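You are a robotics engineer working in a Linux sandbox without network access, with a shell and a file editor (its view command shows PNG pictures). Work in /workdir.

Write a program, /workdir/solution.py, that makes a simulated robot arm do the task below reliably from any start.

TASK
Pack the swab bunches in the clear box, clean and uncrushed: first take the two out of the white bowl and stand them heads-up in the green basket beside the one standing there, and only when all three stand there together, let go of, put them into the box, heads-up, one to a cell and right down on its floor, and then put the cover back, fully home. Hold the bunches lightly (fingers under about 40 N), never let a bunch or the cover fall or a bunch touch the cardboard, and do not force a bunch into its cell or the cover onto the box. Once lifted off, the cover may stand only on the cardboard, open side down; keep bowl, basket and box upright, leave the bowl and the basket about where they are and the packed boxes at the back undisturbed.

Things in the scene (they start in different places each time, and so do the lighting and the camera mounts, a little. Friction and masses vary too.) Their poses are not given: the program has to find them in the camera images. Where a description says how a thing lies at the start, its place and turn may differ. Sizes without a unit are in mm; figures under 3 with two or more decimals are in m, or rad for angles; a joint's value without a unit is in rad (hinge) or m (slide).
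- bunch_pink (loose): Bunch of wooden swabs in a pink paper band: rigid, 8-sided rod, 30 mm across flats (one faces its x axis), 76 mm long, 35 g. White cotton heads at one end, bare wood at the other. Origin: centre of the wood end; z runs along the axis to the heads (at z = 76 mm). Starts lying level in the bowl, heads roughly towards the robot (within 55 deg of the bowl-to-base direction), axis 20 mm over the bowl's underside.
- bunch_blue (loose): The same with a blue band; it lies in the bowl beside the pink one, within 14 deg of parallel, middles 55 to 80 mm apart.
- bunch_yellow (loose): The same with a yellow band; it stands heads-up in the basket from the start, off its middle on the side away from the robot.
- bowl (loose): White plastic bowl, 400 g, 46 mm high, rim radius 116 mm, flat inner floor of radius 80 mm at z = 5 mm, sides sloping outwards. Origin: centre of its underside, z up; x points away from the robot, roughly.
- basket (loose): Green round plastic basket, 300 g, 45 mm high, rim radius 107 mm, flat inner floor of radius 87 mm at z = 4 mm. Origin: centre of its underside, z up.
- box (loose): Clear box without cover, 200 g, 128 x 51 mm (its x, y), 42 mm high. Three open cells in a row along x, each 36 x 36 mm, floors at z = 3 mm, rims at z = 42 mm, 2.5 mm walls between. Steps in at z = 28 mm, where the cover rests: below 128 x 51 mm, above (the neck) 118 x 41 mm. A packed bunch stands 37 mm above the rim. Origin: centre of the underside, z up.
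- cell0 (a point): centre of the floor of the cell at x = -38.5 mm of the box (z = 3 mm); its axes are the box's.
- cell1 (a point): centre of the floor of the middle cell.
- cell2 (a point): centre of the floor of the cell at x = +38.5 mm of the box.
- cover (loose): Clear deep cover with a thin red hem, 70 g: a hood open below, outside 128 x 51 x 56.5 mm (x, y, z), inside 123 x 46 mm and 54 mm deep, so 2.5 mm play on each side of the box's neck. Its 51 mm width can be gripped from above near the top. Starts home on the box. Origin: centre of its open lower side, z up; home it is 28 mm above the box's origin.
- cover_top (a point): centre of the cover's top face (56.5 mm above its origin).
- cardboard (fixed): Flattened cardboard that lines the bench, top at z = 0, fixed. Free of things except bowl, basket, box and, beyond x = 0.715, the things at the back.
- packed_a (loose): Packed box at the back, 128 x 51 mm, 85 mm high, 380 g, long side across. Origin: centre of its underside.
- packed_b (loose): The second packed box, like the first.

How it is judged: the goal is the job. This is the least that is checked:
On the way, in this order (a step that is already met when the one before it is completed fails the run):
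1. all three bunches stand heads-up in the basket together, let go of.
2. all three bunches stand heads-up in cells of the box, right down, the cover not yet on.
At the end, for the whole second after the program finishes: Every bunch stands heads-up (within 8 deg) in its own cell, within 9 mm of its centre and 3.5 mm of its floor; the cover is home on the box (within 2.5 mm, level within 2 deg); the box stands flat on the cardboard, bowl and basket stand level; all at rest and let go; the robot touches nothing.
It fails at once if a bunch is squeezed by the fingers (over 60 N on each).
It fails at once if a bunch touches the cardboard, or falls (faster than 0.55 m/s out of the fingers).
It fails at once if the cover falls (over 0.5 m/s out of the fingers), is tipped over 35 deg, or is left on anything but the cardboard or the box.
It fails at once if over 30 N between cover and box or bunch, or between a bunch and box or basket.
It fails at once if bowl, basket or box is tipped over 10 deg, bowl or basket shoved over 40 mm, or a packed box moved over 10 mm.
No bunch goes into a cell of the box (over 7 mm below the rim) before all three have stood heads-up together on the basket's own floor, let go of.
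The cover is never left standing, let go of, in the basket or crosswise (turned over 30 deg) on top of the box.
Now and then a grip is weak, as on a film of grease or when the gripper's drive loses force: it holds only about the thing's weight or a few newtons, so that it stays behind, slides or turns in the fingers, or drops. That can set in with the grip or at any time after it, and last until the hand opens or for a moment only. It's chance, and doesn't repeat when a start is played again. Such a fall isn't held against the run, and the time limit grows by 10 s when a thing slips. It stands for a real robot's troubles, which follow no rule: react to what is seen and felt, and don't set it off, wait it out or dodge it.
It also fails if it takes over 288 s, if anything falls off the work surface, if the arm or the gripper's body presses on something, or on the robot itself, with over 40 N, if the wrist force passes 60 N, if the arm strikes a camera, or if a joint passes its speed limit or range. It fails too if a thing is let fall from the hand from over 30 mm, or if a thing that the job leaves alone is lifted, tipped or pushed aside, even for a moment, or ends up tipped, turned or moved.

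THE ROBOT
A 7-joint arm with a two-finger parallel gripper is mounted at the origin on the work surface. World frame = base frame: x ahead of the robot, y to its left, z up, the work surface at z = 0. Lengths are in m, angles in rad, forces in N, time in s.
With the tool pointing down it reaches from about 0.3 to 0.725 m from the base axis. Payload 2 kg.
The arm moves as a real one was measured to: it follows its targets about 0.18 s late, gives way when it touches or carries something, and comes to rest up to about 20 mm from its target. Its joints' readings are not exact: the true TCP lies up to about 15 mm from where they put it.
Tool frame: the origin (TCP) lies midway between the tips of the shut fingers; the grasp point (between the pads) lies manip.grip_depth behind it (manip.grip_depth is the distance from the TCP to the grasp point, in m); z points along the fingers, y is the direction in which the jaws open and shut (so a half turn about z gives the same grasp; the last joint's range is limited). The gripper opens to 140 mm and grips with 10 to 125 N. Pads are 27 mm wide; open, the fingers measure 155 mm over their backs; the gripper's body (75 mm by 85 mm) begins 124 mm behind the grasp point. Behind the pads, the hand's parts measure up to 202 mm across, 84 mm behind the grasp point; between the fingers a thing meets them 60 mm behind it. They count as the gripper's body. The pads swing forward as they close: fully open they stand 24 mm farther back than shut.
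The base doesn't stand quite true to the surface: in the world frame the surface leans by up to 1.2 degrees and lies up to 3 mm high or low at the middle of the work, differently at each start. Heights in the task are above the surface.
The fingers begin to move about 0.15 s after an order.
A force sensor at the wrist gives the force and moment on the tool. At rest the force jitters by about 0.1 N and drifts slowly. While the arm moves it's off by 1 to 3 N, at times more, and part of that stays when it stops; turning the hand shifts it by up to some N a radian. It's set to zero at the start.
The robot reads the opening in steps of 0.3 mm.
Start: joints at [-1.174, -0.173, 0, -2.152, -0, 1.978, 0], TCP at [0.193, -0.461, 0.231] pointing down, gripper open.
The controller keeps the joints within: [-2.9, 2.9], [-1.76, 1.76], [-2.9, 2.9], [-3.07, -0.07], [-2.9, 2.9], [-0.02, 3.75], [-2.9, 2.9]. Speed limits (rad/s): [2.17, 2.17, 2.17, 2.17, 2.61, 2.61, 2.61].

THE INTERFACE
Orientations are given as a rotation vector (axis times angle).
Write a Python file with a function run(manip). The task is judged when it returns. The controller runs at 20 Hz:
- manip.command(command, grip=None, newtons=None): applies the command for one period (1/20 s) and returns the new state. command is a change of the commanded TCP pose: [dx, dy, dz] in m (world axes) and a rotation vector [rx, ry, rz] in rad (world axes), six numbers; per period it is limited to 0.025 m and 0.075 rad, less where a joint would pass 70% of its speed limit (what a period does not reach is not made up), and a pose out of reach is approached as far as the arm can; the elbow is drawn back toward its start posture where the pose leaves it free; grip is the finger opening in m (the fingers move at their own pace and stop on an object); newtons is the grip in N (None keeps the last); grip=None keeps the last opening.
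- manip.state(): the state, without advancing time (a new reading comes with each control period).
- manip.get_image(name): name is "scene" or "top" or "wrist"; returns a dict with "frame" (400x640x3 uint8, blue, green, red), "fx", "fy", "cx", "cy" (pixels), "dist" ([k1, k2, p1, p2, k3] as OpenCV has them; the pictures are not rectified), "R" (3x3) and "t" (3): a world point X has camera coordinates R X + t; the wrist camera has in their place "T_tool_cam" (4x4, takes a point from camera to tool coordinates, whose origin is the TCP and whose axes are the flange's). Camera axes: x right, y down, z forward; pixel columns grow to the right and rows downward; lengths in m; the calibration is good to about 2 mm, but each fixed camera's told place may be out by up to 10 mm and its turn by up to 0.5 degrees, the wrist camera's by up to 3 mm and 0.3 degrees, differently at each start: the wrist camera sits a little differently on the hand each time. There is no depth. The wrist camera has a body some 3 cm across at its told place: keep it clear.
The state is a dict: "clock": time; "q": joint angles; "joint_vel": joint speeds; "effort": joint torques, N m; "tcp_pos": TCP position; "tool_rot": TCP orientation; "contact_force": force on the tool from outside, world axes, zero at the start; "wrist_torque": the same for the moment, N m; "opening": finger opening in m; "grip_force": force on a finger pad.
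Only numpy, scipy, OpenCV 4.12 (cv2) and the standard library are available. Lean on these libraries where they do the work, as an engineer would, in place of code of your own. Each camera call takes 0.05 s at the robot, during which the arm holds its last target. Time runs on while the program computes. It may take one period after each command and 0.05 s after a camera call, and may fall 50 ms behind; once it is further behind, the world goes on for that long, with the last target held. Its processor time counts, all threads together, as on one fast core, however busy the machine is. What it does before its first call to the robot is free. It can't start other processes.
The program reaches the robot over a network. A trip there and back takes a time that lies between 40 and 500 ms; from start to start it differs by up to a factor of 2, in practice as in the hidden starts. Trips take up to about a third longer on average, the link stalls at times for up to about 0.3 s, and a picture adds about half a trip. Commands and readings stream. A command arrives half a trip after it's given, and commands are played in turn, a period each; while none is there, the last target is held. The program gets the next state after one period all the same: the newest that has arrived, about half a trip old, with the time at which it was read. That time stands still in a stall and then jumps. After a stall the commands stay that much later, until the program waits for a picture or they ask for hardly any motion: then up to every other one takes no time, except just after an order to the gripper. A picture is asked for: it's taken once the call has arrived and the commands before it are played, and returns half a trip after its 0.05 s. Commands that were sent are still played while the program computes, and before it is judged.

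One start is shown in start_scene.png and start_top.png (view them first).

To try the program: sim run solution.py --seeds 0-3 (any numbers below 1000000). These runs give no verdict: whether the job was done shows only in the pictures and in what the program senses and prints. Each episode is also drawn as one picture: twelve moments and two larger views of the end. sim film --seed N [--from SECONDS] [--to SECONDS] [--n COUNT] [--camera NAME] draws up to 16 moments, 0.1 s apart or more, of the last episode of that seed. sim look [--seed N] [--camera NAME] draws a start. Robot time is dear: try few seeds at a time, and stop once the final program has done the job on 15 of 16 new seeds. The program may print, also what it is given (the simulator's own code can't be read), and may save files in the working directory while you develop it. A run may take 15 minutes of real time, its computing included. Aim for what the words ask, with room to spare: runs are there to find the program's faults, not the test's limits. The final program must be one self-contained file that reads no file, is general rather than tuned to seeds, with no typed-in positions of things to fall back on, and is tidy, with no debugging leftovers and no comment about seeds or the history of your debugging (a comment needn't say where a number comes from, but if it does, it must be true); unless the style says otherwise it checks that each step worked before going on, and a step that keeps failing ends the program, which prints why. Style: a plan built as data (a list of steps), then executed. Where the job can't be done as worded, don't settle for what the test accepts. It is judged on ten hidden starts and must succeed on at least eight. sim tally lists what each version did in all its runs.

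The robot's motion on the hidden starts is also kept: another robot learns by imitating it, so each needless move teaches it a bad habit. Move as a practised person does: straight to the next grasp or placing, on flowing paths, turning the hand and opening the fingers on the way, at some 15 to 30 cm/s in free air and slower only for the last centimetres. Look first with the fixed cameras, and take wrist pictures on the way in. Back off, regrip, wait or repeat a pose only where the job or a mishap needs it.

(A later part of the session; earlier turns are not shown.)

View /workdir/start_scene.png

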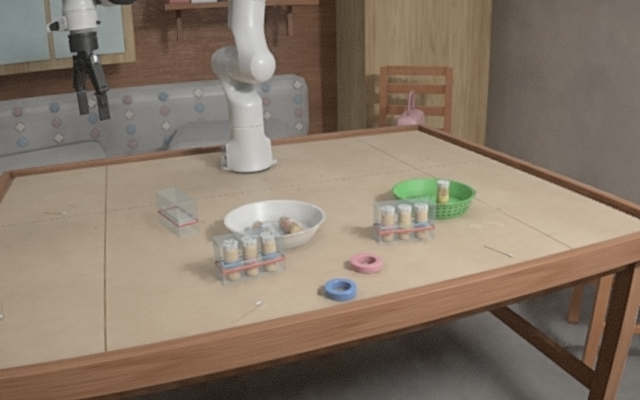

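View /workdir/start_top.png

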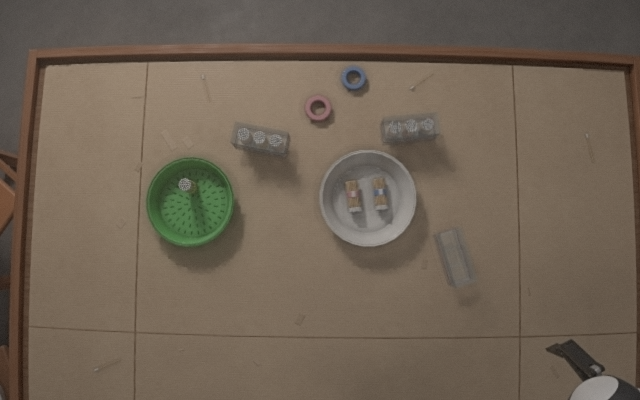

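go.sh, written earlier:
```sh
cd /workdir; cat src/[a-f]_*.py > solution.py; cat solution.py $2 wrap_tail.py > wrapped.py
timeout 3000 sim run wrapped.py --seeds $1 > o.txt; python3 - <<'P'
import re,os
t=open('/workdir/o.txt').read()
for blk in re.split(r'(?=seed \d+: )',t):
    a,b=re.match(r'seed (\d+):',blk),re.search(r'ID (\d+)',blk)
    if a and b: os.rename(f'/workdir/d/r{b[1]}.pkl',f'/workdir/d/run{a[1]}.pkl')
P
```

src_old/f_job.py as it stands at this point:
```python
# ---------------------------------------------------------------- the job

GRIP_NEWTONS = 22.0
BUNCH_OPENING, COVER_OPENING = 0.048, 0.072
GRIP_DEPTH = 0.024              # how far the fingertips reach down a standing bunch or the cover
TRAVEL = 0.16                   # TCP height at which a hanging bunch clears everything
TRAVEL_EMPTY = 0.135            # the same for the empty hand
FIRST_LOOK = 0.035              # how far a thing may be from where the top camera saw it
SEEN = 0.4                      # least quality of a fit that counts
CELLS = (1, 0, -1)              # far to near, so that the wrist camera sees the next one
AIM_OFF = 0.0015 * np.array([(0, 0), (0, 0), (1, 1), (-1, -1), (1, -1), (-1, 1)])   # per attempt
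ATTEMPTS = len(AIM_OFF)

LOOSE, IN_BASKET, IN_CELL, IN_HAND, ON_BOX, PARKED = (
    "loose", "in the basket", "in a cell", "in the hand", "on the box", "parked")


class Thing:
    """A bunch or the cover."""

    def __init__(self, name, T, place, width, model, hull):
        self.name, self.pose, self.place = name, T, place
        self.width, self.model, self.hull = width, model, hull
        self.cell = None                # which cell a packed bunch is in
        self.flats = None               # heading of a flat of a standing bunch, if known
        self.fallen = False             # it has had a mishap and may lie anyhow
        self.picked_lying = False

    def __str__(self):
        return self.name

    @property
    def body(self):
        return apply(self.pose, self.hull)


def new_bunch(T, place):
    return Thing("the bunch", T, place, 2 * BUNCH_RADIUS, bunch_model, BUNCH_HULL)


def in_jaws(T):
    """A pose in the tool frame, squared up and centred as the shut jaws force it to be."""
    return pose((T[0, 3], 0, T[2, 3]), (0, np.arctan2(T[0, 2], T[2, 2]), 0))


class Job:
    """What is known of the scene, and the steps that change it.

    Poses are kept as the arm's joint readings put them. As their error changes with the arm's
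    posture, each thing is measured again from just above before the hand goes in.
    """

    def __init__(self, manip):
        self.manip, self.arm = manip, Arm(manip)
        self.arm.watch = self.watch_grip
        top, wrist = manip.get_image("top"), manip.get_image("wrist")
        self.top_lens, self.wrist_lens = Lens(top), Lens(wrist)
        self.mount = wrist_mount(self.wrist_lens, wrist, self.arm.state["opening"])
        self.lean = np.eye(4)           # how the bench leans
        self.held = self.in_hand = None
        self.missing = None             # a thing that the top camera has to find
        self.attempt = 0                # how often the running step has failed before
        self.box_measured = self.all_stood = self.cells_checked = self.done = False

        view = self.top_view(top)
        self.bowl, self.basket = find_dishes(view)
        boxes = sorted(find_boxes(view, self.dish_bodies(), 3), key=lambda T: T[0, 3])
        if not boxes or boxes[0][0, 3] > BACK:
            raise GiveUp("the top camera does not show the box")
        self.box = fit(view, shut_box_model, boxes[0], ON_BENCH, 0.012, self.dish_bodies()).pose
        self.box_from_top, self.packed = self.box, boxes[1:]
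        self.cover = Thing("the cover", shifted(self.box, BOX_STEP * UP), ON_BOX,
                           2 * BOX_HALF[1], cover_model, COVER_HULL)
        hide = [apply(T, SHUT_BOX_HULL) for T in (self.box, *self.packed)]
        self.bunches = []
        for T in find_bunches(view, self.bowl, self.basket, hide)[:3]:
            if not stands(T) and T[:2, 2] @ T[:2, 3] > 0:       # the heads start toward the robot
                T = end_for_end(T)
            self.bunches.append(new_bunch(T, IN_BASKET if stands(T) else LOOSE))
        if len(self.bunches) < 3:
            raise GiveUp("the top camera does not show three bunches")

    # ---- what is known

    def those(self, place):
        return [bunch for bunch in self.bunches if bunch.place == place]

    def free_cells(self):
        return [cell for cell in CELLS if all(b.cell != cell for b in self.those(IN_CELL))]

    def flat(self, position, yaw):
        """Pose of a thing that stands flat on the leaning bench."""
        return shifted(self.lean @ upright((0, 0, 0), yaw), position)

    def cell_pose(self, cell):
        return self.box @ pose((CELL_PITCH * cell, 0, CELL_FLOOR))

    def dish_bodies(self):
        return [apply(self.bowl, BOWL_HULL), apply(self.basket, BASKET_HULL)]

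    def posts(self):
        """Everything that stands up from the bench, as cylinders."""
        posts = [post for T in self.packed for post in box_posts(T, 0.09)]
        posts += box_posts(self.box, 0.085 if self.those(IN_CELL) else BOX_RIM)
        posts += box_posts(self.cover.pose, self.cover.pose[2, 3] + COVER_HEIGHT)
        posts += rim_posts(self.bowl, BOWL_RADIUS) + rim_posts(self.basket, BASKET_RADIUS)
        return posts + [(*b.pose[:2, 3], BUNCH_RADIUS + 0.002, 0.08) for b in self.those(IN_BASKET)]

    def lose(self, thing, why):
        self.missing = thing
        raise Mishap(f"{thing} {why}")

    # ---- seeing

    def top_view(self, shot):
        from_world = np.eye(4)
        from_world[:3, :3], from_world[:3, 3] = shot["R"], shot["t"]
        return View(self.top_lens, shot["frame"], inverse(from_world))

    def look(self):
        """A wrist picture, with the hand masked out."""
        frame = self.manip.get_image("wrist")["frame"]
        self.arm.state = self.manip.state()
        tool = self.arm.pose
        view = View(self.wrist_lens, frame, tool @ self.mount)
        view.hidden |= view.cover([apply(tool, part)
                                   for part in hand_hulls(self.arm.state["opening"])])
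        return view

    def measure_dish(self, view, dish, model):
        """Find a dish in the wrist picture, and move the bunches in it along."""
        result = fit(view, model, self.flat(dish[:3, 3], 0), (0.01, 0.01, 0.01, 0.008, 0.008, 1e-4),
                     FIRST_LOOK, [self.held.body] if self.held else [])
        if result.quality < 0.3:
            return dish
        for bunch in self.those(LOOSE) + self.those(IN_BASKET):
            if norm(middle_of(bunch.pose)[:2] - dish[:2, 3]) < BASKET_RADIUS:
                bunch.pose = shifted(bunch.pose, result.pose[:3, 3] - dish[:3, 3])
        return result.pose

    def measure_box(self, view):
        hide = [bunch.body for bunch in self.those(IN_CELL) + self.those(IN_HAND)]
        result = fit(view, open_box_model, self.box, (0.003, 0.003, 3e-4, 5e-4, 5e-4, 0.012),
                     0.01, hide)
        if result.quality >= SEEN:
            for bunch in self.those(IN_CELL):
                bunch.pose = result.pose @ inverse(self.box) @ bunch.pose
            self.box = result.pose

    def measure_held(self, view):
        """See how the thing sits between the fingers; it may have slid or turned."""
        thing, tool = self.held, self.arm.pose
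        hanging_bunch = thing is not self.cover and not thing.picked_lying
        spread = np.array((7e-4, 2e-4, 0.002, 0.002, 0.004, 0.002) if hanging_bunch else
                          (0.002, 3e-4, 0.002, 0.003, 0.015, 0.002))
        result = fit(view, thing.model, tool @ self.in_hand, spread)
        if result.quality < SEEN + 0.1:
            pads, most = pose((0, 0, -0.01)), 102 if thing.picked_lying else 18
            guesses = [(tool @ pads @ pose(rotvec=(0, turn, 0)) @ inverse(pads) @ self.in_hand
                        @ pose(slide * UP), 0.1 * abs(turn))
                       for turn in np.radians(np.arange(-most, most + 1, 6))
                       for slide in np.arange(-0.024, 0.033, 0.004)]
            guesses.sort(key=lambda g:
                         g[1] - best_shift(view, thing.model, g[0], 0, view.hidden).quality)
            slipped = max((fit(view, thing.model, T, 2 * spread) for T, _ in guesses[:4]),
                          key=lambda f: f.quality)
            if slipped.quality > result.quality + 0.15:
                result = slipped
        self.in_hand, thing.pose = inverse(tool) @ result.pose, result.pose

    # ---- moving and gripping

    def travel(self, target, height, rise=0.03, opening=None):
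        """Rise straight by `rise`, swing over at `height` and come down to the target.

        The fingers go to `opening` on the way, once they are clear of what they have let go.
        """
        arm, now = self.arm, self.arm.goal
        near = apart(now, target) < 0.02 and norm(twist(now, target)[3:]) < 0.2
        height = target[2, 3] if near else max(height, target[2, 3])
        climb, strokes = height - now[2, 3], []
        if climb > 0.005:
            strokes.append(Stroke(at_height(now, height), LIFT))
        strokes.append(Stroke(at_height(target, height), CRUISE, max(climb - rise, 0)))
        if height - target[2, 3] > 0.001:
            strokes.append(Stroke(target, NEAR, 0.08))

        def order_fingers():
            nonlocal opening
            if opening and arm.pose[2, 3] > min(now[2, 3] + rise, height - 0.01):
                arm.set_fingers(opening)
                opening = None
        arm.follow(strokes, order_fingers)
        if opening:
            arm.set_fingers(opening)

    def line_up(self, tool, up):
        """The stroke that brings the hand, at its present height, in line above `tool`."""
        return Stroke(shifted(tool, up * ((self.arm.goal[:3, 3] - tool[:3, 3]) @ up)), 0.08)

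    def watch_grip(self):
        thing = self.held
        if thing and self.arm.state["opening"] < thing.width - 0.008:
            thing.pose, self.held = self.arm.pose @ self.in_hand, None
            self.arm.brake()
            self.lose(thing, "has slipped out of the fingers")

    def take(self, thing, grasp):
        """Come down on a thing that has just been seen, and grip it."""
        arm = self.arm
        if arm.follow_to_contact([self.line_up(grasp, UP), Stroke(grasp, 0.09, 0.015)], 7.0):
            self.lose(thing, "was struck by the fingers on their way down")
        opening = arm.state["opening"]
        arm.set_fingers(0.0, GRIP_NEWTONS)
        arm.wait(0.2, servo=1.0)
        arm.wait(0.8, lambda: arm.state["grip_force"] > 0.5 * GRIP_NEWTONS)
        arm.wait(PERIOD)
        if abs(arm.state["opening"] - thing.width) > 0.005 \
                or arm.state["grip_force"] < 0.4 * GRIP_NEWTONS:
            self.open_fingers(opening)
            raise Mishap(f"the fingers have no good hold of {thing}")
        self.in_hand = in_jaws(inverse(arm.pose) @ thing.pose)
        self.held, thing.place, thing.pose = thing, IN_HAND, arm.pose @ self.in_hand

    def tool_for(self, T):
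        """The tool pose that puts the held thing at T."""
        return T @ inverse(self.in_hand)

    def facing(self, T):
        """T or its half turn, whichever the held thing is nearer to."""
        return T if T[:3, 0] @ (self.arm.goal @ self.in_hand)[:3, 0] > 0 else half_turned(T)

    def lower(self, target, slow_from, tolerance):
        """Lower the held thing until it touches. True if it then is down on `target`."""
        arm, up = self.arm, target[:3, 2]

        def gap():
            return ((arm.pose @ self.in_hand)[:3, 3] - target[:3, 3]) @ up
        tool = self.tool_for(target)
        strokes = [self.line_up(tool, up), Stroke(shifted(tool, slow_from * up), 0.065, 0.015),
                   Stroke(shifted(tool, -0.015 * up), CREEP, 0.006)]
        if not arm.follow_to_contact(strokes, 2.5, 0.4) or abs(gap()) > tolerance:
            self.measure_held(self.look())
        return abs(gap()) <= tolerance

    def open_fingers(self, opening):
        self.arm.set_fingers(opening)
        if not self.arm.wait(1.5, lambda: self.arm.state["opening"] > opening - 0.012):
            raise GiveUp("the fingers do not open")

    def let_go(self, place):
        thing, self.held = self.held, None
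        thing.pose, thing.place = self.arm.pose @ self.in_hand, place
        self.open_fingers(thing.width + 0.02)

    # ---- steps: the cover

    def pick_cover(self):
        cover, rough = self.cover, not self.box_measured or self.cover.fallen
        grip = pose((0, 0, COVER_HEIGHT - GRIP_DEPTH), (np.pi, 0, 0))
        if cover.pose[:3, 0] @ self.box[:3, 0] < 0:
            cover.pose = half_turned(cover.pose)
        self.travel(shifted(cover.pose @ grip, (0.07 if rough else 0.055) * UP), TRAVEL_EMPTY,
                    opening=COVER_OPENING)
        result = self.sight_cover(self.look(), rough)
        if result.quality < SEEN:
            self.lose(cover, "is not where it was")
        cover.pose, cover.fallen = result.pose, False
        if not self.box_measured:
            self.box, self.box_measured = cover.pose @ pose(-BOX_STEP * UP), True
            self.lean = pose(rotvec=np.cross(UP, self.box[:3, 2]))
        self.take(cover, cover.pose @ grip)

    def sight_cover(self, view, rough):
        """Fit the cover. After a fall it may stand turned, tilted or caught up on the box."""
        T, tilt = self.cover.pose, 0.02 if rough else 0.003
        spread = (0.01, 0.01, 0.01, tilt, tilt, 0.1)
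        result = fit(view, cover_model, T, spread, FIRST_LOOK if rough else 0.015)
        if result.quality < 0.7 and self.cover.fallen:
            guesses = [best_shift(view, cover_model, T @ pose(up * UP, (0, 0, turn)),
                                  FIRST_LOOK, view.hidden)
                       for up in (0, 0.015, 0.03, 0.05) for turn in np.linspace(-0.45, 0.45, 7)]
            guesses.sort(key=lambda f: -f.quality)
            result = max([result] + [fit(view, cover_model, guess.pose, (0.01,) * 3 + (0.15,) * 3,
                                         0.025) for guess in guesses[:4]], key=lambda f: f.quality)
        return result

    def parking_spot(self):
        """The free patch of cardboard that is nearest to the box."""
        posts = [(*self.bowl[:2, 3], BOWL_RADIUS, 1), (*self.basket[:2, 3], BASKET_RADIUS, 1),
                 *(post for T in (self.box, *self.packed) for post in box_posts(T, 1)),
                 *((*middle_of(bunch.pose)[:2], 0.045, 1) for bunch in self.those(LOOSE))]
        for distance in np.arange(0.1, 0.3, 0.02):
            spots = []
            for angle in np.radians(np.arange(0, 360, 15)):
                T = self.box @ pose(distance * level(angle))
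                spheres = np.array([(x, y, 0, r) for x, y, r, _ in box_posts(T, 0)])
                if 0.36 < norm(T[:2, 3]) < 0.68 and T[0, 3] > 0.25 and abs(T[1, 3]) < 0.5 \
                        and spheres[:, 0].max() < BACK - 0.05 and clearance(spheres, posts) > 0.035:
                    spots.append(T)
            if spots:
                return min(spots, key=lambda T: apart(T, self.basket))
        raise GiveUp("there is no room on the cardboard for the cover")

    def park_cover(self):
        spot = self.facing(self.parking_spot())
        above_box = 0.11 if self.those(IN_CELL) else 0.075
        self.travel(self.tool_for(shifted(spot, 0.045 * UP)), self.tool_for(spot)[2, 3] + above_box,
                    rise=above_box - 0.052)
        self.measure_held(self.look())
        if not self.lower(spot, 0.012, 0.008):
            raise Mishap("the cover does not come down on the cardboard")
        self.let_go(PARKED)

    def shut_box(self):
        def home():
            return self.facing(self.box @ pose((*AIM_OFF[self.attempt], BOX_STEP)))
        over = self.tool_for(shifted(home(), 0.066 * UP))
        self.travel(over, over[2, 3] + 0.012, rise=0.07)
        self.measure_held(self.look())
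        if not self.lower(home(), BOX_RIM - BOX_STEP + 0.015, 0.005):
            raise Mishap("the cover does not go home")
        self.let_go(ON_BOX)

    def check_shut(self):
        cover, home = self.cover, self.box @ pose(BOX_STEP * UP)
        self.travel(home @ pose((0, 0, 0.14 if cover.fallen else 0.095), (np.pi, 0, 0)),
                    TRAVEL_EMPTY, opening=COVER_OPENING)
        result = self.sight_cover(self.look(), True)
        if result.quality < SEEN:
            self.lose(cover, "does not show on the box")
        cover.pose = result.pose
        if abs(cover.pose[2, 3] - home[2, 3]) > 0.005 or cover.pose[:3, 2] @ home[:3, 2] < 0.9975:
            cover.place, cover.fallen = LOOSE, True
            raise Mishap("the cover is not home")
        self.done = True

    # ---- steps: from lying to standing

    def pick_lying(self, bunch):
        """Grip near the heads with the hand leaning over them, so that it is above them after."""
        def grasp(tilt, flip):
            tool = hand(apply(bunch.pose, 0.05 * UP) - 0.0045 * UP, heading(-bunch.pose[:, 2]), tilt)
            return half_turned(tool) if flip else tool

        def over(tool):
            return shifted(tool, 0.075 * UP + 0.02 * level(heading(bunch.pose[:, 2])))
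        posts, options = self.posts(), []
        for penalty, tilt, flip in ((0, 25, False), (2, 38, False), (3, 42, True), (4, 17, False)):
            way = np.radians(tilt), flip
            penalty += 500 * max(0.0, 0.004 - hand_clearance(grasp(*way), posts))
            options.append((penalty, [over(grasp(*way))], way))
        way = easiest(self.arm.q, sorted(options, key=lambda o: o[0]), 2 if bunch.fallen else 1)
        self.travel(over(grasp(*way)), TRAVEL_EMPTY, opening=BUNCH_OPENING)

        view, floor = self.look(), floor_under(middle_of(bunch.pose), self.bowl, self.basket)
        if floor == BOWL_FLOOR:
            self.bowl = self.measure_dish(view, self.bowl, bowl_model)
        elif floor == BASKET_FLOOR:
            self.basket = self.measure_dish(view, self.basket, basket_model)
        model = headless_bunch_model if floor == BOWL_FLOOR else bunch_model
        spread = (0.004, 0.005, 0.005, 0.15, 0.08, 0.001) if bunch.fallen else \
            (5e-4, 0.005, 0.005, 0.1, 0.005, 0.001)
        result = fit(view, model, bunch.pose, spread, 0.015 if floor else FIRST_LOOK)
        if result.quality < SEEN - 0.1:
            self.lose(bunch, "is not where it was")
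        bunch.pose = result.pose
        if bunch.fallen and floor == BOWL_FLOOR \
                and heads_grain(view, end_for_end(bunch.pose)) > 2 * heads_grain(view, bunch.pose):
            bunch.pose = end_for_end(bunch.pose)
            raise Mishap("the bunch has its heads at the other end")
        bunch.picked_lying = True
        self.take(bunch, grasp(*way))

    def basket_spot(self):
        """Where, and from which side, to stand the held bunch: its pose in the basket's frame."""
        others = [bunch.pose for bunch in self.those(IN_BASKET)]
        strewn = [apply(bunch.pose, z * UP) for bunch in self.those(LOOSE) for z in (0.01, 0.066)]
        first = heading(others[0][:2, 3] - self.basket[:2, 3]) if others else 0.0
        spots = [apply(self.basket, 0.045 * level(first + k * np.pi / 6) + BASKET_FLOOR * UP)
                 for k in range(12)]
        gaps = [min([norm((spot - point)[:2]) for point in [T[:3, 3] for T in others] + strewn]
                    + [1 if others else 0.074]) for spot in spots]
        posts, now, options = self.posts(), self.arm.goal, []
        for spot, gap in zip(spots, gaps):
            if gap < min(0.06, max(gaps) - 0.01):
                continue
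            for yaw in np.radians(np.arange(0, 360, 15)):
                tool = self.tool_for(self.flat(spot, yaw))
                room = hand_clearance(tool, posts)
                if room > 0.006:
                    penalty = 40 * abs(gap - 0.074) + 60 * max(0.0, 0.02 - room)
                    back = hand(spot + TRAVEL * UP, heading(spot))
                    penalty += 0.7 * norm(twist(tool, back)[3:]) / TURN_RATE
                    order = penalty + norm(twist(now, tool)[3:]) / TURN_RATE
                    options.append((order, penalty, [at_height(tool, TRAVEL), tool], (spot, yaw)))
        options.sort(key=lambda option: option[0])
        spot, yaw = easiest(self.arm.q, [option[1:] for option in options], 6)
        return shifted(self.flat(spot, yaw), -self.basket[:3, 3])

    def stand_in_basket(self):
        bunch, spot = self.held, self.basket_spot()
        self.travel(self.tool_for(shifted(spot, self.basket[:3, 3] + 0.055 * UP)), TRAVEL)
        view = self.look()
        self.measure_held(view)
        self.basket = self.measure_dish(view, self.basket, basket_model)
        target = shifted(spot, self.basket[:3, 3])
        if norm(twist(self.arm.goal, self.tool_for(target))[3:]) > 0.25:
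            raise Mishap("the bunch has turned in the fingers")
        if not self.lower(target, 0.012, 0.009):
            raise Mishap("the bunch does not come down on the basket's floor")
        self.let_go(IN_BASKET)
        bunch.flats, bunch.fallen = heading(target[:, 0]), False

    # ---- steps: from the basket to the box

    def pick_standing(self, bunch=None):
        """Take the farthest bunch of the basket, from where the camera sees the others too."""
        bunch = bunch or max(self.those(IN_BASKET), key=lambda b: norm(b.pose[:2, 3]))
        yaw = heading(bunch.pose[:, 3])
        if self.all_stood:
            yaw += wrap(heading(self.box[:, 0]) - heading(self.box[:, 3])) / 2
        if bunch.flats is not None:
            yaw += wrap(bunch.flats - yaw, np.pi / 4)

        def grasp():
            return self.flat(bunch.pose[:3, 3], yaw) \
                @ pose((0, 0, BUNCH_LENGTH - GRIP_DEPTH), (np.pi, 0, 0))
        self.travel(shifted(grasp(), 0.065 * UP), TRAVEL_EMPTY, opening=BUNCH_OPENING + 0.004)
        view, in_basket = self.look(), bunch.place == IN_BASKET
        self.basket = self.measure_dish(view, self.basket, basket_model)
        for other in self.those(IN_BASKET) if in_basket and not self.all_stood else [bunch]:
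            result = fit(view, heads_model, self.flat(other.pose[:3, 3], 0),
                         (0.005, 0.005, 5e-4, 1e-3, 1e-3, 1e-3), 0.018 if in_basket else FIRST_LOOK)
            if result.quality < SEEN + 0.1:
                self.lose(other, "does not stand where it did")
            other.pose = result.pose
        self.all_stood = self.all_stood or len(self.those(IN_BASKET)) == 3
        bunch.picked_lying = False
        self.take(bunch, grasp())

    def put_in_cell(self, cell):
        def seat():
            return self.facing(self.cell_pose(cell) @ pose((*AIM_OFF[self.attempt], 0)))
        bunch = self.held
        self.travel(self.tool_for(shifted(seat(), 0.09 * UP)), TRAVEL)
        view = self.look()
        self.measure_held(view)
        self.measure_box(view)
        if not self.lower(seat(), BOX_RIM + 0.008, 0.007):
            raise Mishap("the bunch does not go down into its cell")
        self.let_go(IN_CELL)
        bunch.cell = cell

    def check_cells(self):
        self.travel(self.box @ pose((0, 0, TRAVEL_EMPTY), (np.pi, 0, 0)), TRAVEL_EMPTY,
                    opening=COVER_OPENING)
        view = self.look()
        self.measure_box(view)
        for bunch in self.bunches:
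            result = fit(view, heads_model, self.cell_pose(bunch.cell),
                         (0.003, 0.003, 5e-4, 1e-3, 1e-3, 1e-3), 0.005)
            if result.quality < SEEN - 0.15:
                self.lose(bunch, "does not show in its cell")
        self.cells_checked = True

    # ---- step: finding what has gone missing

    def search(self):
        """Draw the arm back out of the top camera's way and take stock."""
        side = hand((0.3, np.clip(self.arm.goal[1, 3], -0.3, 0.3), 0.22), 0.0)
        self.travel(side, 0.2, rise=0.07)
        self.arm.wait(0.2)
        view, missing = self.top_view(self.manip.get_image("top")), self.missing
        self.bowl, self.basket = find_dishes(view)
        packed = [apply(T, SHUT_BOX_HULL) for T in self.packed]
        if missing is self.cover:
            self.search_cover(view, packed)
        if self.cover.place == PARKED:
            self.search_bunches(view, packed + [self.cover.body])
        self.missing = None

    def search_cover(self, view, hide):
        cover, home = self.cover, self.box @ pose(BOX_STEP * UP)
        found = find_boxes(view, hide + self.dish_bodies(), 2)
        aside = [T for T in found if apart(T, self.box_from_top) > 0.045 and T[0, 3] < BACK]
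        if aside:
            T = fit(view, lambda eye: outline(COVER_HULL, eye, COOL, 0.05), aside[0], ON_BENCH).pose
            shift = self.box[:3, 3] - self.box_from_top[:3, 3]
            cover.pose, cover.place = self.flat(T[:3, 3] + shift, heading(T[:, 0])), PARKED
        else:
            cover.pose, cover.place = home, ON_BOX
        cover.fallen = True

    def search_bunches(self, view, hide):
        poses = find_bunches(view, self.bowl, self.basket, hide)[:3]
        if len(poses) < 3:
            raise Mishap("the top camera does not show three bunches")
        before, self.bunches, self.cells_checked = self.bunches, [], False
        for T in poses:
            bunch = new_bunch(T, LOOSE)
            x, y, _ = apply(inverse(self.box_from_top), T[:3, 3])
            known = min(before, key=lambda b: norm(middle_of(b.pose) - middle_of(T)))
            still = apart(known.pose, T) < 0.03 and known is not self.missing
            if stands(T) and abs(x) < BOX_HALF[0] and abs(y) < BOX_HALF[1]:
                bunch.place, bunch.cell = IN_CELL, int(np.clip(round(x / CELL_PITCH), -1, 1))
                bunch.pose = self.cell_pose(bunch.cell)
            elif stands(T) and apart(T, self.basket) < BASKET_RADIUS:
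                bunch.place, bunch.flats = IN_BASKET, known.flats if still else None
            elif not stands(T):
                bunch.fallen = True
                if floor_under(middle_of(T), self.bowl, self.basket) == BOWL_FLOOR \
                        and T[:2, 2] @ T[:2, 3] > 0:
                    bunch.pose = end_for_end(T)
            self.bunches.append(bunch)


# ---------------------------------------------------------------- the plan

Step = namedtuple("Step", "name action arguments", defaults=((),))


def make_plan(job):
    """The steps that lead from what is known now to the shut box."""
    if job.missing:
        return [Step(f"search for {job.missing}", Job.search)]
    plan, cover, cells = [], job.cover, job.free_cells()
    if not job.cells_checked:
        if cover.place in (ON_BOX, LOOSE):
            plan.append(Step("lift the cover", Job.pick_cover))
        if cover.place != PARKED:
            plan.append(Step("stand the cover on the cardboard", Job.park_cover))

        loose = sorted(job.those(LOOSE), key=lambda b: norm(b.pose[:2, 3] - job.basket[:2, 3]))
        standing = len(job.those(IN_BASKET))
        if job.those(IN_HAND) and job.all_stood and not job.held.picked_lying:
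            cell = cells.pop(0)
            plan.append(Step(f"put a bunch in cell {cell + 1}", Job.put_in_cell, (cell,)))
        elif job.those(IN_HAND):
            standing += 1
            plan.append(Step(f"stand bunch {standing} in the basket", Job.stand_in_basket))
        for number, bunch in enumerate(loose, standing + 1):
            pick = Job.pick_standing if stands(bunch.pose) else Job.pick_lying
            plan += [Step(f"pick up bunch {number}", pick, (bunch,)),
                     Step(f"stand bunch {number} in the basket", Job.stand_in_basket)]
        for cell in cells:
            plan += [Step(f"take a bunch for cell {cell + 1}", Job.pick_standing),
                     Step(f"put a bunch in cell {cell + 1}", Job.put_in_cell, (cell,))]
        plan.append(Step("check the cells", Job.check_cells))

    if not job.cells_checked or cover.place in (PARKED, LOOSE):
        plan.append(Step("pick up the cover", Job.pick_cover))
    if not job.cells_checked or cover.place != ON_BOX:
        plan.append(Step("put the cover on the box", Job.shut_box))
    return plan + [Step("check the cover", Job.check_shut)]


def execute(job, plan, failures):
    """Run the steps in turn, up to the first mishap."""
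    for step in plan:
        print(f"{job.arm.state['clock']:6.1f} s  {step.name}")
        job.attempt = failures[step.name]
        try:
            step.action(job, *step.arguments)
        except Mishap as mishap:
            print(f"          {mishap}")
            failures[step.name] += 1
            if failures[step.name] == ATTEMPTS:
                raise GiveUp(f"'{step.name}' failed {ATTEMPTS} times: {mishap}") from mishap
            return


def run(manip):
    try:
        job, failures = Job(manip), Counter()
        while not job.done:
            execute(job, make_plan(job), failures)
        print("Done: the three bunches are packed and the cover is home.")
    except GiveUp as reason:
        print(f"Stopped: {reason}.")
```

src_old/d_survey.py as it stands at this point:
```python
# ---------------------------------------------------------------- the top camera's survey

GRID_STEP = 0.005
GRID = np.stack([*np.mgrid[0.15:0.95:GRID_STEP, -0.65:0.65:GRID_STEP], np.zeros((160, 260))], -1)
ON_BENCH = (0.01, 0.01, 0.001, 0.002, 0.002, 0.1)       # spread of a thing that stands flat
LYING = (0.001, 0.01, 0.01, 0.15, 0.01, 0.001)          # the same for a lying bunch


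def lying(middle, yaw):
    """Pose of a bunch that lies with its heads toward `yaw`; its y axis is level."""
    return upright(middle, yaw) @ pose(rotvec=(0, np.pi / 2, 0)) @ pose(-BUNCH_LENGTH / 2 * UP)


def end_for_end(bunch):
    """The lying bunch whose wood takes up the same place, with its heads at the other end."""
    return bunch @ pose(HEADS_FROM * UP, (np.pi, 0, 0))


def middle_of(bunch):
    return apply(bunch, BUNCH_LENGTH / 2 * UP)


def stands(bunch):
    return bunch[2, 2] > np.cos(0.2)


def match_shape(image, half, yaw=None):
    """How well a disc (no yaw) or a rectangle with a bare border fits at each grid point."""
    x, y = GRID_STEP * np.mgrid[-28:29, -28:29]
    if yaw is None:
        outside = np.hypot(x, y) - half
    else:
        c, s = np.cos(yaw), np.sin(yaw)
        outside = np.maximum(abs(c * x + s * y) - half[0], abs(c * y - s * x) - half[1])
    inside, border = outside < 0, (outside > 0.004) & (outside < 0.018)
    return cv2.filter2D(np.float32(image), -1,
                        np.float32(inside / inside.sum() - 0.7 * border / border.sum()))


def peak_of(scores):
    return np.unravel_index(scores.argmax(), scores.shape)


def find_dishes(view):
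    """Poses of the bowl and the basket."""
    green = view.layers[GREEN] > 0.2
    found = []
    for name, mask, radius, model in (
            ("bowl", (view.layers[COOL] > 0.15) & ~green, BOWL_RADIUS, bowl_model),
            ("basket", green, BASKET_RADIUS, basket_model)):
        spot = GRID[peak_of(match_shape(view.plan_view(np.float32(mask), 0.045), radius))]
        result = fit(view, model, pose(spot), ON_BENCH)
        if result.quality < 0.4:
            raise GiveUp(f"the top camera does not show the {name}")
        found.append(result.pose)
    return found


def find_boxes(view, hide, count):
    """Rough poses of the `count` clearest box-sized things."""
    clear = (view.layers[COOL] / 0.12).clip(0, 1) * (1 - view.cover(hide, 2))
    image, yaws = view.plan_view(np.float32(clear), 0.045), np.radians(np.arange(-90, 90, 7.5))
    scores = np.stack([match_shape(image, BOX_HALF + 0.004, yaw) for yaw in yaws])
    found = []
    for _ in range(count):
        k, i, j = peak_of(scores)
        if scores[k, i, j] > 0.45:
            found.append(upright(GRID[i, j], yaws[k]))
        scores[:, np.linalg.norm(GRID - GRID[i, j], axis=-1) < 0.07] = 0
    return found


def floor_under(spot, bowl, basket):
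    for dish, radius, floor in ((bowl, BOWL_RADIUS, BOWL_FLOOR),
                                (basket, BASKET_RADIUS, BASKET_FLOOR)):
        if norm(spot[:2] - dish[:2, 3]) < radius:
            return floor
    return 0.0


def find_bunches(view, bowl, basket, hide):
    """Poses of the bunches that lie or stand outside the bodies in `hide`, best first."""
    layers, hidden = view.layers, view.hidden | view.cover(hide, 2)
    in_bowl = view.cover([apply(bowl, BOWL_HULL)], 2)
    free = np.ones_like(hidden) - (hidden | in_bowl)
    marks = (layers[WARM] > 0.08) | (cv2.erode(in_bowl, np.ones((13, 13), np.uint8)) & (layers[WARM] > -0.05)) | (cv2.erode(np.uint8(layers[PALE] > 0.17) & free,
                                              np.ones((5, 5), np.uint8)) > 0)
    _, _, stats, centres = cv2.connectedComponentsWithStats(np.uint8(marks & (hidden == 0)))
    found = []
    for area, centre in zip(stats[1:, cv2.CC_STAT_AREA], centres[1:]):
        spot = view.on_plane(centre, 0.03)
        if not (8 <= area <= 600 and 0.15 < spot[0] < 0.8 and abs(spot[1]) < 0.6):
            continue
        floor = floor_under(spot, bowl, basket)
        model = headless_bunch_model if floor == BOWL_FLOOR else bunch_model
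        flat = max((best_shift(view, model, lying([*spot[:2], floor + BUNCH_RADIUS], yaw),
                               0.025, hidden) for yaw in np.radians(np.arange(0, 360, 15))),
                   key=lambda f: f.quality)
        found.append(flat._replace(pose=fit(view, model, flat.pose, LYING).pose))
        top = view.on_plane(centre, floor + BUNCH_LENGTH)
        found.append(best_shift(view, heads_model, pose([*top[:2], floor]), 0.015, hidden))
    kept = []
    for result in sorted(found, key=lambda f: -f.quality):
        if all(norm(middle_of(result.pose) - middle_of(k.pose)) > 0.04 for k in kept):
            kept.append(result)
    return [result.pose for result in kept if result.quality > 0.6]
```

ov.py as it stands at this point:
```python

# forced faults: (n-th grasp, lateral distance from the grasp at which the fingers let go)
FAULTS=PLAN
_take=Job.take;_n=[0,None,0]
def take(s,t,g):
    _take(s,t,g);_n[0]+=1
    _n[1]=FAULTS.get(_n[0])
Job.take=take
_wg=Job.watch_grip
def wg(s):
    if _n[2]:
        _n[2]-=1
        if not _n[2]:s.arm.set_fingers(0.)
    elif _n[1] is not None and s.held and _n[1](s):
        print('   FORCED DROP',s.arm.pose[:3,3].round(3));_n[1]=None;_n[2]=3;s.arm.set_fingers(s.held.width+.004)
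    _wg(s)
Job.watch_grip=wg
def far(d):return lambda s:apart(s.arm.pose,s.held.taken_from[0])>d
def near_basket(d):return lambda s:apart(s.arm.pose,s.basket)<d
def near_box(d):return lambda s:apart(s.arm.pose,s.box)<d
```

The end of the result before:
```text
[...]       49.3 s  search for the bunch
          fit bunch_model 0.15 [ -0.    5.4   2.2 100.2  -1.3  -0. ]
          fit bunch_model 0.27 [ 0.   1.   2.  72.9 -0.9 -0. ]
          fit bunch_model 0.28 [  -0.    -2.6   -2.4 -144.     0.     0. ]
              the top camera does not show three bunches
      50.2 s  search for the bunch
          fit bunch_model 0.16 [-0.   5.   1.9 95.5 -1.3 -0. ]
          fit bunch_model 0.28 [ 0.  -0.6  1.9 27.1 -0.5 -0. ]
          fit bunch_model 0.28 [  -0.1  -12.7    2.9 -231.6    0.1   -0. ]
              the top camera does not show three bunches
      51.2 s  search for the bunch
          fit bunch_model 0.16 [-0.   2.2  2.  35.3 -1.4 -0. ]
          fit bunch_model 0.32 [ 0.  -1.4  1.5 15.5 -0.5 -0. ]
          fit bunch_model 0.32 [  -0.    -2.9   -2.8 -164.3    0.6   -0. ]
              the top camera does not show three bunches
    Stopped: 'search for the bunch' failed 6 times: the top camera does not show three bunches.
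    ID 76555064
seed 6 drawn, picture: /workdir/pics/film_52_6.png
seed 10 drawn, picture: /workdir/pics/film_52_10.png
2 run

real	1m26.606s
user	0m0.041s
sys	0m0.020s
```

```bash
cd /workdir && cat > t26.py <<'E'
exec(open('dev.py').read());import sys
O=[]
for seed,n in [tuple(map(int,a.split(':'))) for a in sys.argv[1:]]:
    G,L,V=load(seed);TL=Lens(G['start_top'][0]);l=[l for l in G['looks'] if l[0]=='top'][n];im=l[1];v=View(TL,im['frame'],fixed_eye(im))
    c=np.int32(v.project(l[4]['box'][None,:3,3])[0]);O.append(overlay(TL,im['frame'],v,[],(c[0]-90,c[1]-65,c[0]+60,c[1]+65),4))
sheet(O,3)
E
timeout 100 python3 t26.py 6:0 6:1 6:2 10:0 10:1
```

View /workdir/pics/m.png

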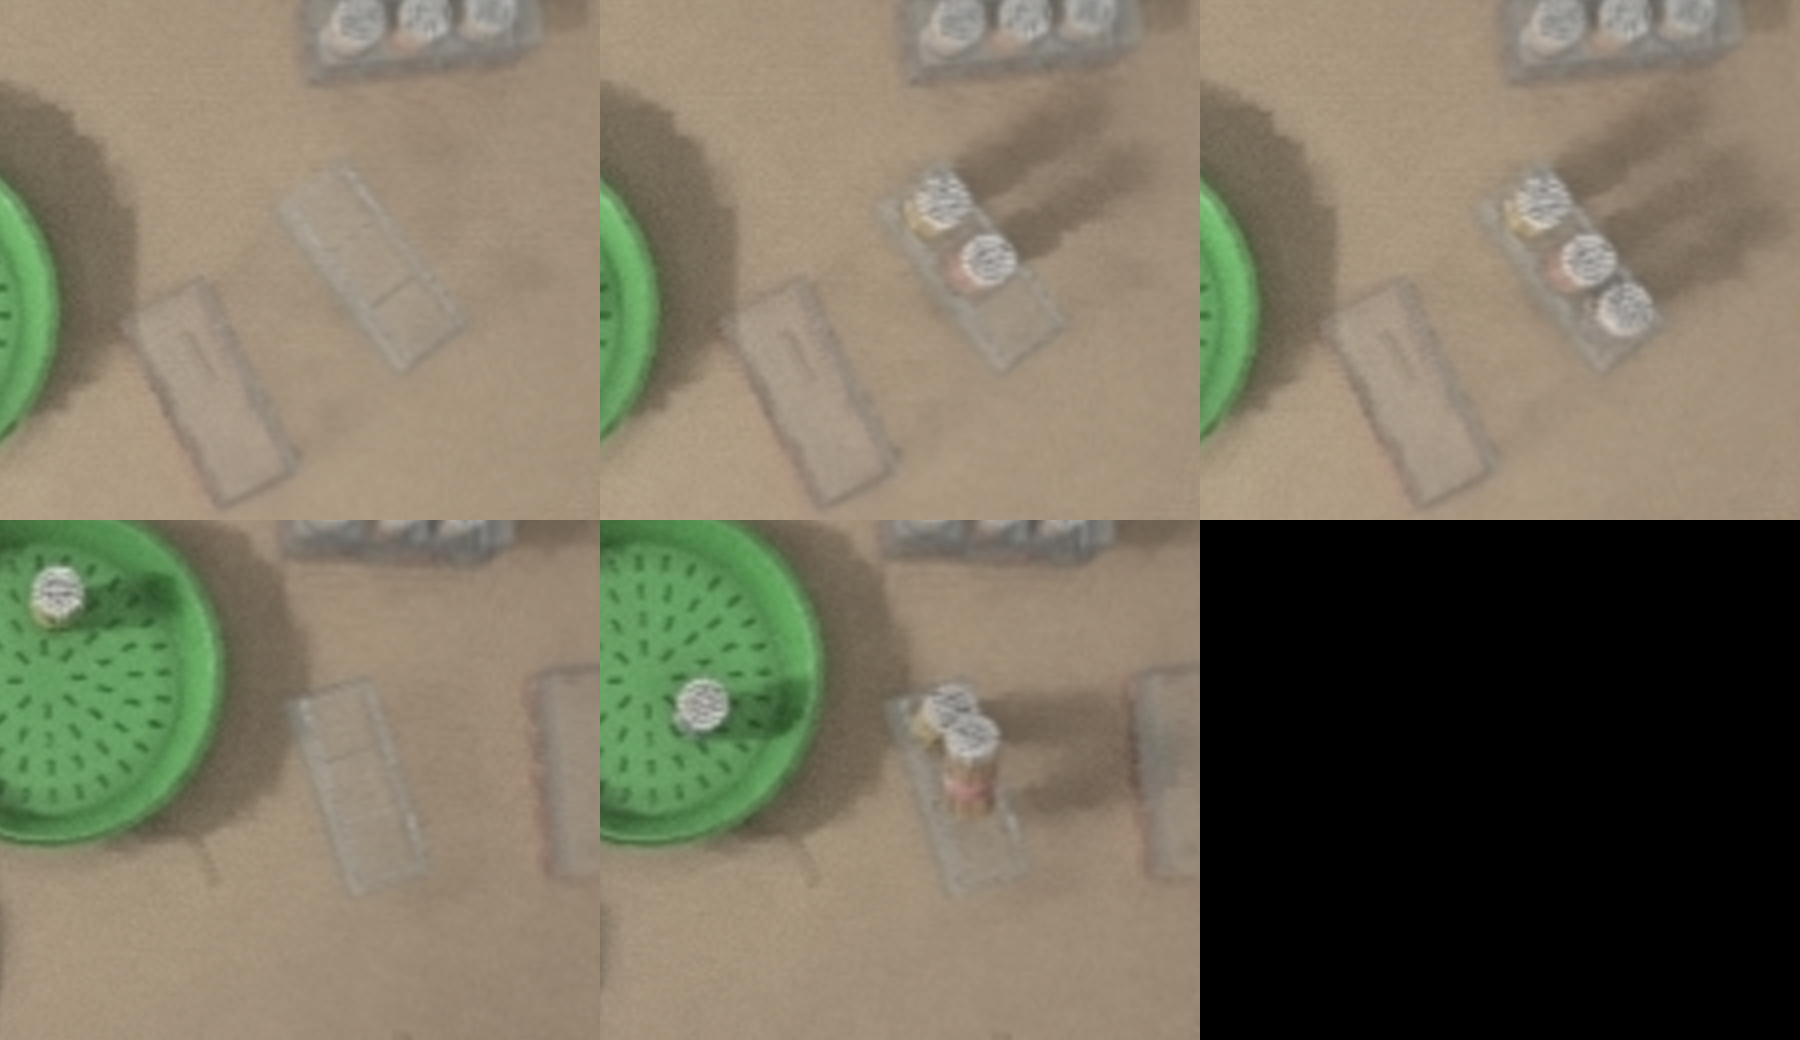

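```bash
cd /workdir && python3 - <<'P'
def sub(f,a,b):
    t=open(f).read();assert t.count(a)==1,(f,a,t.count(a));open(f,'w').write(t.replace(a,b))
def cut(f,a,b,new):
    t=open(f).read();i=t.index(a);j=t.index(b,i);open(f,'w').write(t[:i]+new+t[j:])
A,B,C,D,E,F=['src/'+x for x in('a_head.py','b_arm.py','c_vision.py','d_survey.py','e_reach.py','f_job.py')]
cut(F,'    def pick_cover(self):','    def parking_spot','''    def pick_cover(self):
        cover, rough = self.cover, self.top_error is None or self.cover.fallen
        grip = pose((0, 0, COVER_HEIGHT - GRIP_DEPTH), (np.pi, 0, 0))
        self.travel(shifted(cover.pose @ grip, (0.07 if rough else 0.055) * UP), TRAVEL_EMPTY,
                    opening=COVER_OPENING)
        self.sight_cover(rough)
        if self.top_error is None:
            self.register(cover.pose @ pose(-BOX_STEP * UP))
        self.take(cover, cover.pose @ grip)

    def sight_cover(self, rough):
        cover, tilt = self.cover, 0.02 if rough else 0.003
        result = fit(self.look(), cover_model, cover.pose, (0.01, 0.01, 0.01, tilt, tilt, 0.1),
                     FIRST_LOOK if rough else 0.015)
        if result.quality < (SEEN if self.attempt else SEEN + 0.15):
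            self.lose(cover, "is not where it was")
        cover.pose, cover.fallen = result.pose, False

    def cover_stands_at(self, height, tolerance):
        """Whether the cover is level and that far above the bench."""
        T = inverse(self.box) @ self.cover.pose
        return abs(T[2, 3] - height) < tolerance and T[2, 2] > np.cos(0.06)

''')
cut(F,'    def check_shut(self):','    # ---- steps: from lying','''    def check_shut(self):
        self.travel(self.box @ pose((0, 0, 0.123), (np.pi, 0, 0)), 0.123, opening=COVER_OPENING)
        self.sight_cover(True)
        if not self.cover_stands_at(BOX_STEP, 0.005):
            self.cover.place = LOOSE
            raise Mishap("the cover is not home")
        self.done = True

''')
cut(F,'    # ---- step: finding what','# ---------------------------------------------------------------- the plan','''    # ---- steps: finding what has gone missing

    def search_cover(self):
        """Look down on where it was lost: it may stand turned, tilted or caught up on the box."""
        cover = self.cover
        below = self.flat([*cover.pose[:2, 3], self.box[2, 3]], heading(self.box[:, 0]))
        self.travel(below @ pose((*(30 * AIM_OFF[self.attempt]), 0.19), (np.pi, 0, 0)), 0.19,
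                    opening=COVER_OPENING)
        view = self.look()
        guesses = [best_shift(view, cover_model, below @ pose(height * UP, (0, 0, turn)), 0.08,
                              view.hidden)
                   for height in (0, BOX_STEP, 0.05, 0.08) for turn in np.linspace(-0.9, 0.9, 19)]
        guesses.sort(key=lambda f: -f.quality)
        result = max((fit(view, cover_model, guess.pose, (0.01,) * 3 + (0.15,) * 3, 0.025)
                      for guess in guesses[:6]), key=lambda f: f.quality)
        if result.quality < SEEN:
            raise Mishap("the cover does not show standing")
        cover.pose, cover.fallen, self.missing = result.pose, True, None
        cover.place = (PARKED if self.cover_stands_at(0, 0.012) else
                       ON_BOX if self.cover_stands_at(BOX_STEP, 0.005) else LOOSE)

    def search_bunches(self):
        """Draw the arm back out of the top camera's way and take stock of the unpacked bunches."""
        side = np.clip(self.arm.goal[1, 3], -0.3, 0.3) * (-1) ** self.attempt
        self.travel(hand((0.3, side, 0.22), 0.0), 0.2, rise=0.07, opening=BUNCH_OPENING)
        view = self.top_view(self.manip.get_image("top"))
        self.bowl, self.basket = find_dishes(view)
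        packed = [bunch for bunch in self.those(IN_CELL) if bunch is not self.missing]
        hide = [apply(T, SHUT_BOX_HULL) for T in self.packed] + [b.body for b in packed]
        poses = find_bunches(view, self.bowl, self.basket, hide)[:3 - len(packed)]
        if len(packed) + len(poses) < 3:
            raise Mishap("the top camera does not show all the bunches")
        self.bunches = packed + [self.recognise(T) for T in poses]
        self.missing, self.cells_checked = None, False

    def recognise(self, T):
        """The bunch that the top camera has found at T."""
        bunch = new_bunch(T, LOOSE)
        x, y, _ = apply(inverse(self.box), T[:3, 3])
        known = min(self.bunches, key=lambda b: norm(middle_of(b.pose) - middle_of(T)))
        if not stands(T):
            bunch.fallen = True
            if floor_under(middle_of(T), self.bowl, self.basket) == BOWL_FLOOR:
                bunch.pose = heads_inward(T)
        elif abs(x) < BOX_HALF[0] and abs(y) < BOX_HALF[1]:
            bunch.place, bunch.cell = IN_CELL, int(np.clip(round(x / CELL_PITCH), -1, 1))
            bunch.pose = self.cell_pose(bunch.cell)
        elif apart(T, self.basket) < BASKET_RADIUS:
            still = known is not self.missing and apart(known.pose, T) < 0.02
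            bunch.place, bunch.flats = IN_BASKET, known.flats if still else None
        return bunch


''')
sub(F,'''        self.bunches = []
        for T in find_bunches(view, self.bowl, self.basket, hide)[:3]:
            if not stands(T) and T[:2, 2] @ T[:2, 3] > 0:       # the heads start toward the robot
                T = end_for_end(T)
            self.bunches.append(new_bunch(T, IN_BASKET if stands(T) else LOOSE))
''','''        self.bunches = [new_bunch(T, IN_BASKET) if stands(T) else new_bunch(heads_inward(T), LOOSE)
                        for T in find_bunches(view, self.bowl, self.basket, hide)[:3]]
''')
sub(D,'''def middle_of(bunch):''','''def heads_inward(bunch):
    """White heads hardly show in the white bowl: take them to point toward the robot."""
    return end_for_end(bunch) if bunch[:2, 2] @ bunch[:2, 3] > 0 else bunch


def middle_of(bunch):''')
sub(F,'''    if job.missing:
        return [Step(f"search for {job.missing}", Job.search)]
''','''    if job.missing is job.cover:
        return [Step("search for the cover", Job.search_cover)]
    if job.missing:
        return [Step("search for the bunches", Job.search_bunches)]
''')
sub(F,'''        thing.pose, thing.place = self.arm.pose @ self.in_hand, place
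        self.open_fingers''','''        thing.pose, thing.place = self.arm.pose @ self.in_hand, place
        if thing is self.cover and thing.pose[:3, 0] @ self.box[:3, 0] < 0:
            thing.pose = half_turned(thing.pose)
        self.open_fingers''')
sub(F,"# a thing that the top camera has to find","# a thing that has to be searched for")
P
sed 's/^FAULTS=PLAN//' ov.py > ov1.py; echo "FAULTS={1:far(.05),4:far(.10),8:near_box(.045)}" >> ov1.py; time bash go.sh 6,10 ov1.py; grep -v "fit \(bowl\|basket\|open\|bunch\|head\)" o.txt
```

```text
seed 6: ran (107.97 s, 3.68 s of it while the program computed)
  peaks (forces smoothed over 0.04 s; joint_speed as a share of its limit): {'wrist_N': 13.39, 'joint_speed': 0.53}
  printed:
       0.0 s  lift the cover
          fit cover_model 0.88 [  2.    1.9   3.7   3.1   4.8 -13.8]
       4.7 s  stand the cover on the cardboard
       FORCED DROP [ 0.568 -0.156  0.099]
          fit cover_model 0.89 [-0.1 -0.4  0.4  0.6 -3.6  1.3]
              the cover has slipped out of the fingers
       6.6 s  search for the cover
          fit cover_model 0.94 [ -0.8   0.3   2.5  -7.1   6.2 -32.5]
          fit cover_model 0.93 [-0.8  0.3  2.4 -7.9  5.7 67.5]
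          fit cover_model 0.92 [  7.5   2.7 -23.3  -4.9   4.1 -32.4]
          fit cover_model 0.92 [  6.9   3.8 -23.4  -4.9   4.   67.5]
          fit cover_model 0.9 [ 14.1   7.2 -43.5  -2.1   8.3 -31.8]
          fit cover_model 0.94 [  -0.9    2.9    2.8   -7.1    6.5 -132.5]
       8.1 s  pick up bunch 2
      14.1 s  stand bunch 2 in the basket
          down True [ 1.2 -0.6 -0.9] open 28.8 22.2
      19.1 s  pick up bunch 3
      24.4 s  stand bunch 3 in the basket
          down True [ 1.   1.3 -2.4] open 28.8 21.9
      29.6 s  take a bunch for cell 2
      34.1 s  put a bunch in cell 2
       FORCED DROP [ 0.612 -0.     0.158]
              the bunch has slipped out of the fingers
      36.2 s  search for the bunches
      38.8 s  pick up bunch 3
              the bunch was struck by the fingers on their way down
      42.6 s  search for the bunches
              the top camera does not show all the bunches
      44.8 s  search for the bunches
              the top camera does not show all the bunches
      47.1 s  search for the bunches
              the top camera does not show all the bunches
      47.9 s  search for the bunches
              the top camera does not show all the bunches
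      50.0 s  search for the bunches
      50.9 s  pick up bunch 3
      55.4 s  stand bunch 3 in the basket
          down True [ 0.9 -1.3 -1.6] open 28.8 25.1
      61.0 s  take a bunch for cell 2
      65.3 s  put a bunch in cell 2
          down True [ 0.  -0.3 19.1] open 29.5 21.5
      69.9 s  take a bunch for cell 1
      73.7 s  put a bunch in cell 1
              the bunch has stayed behind
      74.6 s  take a bunch for cell 1
      76.9 s  put a bunch in cell 1
              the bunch has stayed behind
      77.7 s  take a bunch for cell 1
      80.0 s  put a bunch in cell 1
          down False [-2.   0.8 38.5] open 28.8 22.5
              the bunch does not go down into its cell
      84.0 s  put a bunch in cell 1
          down True [-1.   0.7 -1. ] open 28.8 22.2
      87.9 s  take a bunch for cell 0
      91.8 s  put a bunch in cell 0
          down True [-0.8 -0.3 -0.1] open 28.8 22.5
      97.0 s  check the cells
      98.0 s  pick up the cover
          fit cover_model 0.94 [-0.8  1.6  0.5 -2.   1.3  8.1]
     101.0 s  put the cover on the box
          fit cover_model 0.91 [-2.1 -0.5 -1.6 -0.8 -0.5  0.4]
          down True [0.2 1.1 0.6] open 50.0 22.9
     105.4 s  check the cover
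          fit cover_model 0.86 [ 0.3 -0.6  0.7  4.7  1.6 -0.7]
    Done: the three bunches are packed and the cover is home.
    ID 75797543
seed 10: ran (48.86 s, 3.14 s of it while the program computed)
  peaks (forces smoothed over 0.04 s; joint_speed as a share of its limit): {'wrist_N': 5.61, 'joint_speed': 0.45}
  printed:
       0.0 s  lift the cover
          fit cover_model 0.82 [ -0.9  -4.3   2.5   2.7  -4.8 -12.8]
       4.7 s  stand the cover on the cardboard
       FORCED DROP [ 0.592 -0.257  0.105]
          fit cover_model 0.93 [  0.7   0.5  -7.9  -2.3 -19.5  -1. ]
              the cover has slipped out of the fingers
       6.4 s  search for the cover
          fit cover_model 0.84 [  0.1  -0.2  -0.7  -9.7  12.2 -31.3]
          fit cover_model 0.87 [ 0.2 -0.2 -0.8 -7.6 10.6 69. ]
          fit cover_model 0.85 [  9.2   2.3 -27.4  -5.3  10.5 -30.1]
          fit cover_model 0.47 [  3.   -0.2  -1.1  13.6 -72.7 -43.5]
          fit cover_model 0.84 [   0.6    4.9   -0.6   -4.8   11.8 -131.4]
          fit cover_model 0.87 [  9.3   0.8 -27.6  -3.    9.5  69.5]
       7.8 s  pick up bunch 2
      14.1 s  stand bunch 2 in the basket
          down True [1.1 1.1 1.3] open 28.8 21.9
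      19.2 s  pick up bunch 3
      24.4 s  stand bunch 3 in the basket
          down True [1.1 1.3 0.2] open 28.8 22.1
      29.4 s  take a bunch for cell 2
      34.0 s  put a bunch in cell 2
       FORCED DROP [ 0.658 -0.109  0.159]
              the bunch has slipped out of the fingers
      36.3 s  search for the bunches
              the top camera does not show all the bunches
      38.8 s  search for the bunches
              the top camera does not show all the bunches
      41.1 s  search for the bunches
              the top camera does not show all the bunches
      41.8 s  search for the bunches
              the top camera does not show all the bunches
      44.1 s  search for the bunches
              the top camera does not show all the bunches
      44.9 s  search for the bunches
              the top camera does not show all the bunches
    Stopped: 'search for the bunches' failed 6 times: the top camera does not show all the bunches.
    ID 76555064
seed 6 drawn, picture: /workdir/pics/film_54_6.png
seed 10 drawn, picture: /workdir/pics/film_54_10.png
2 run

real	2m40.582s
user	0m0.076s
sys	0m0.012s
```

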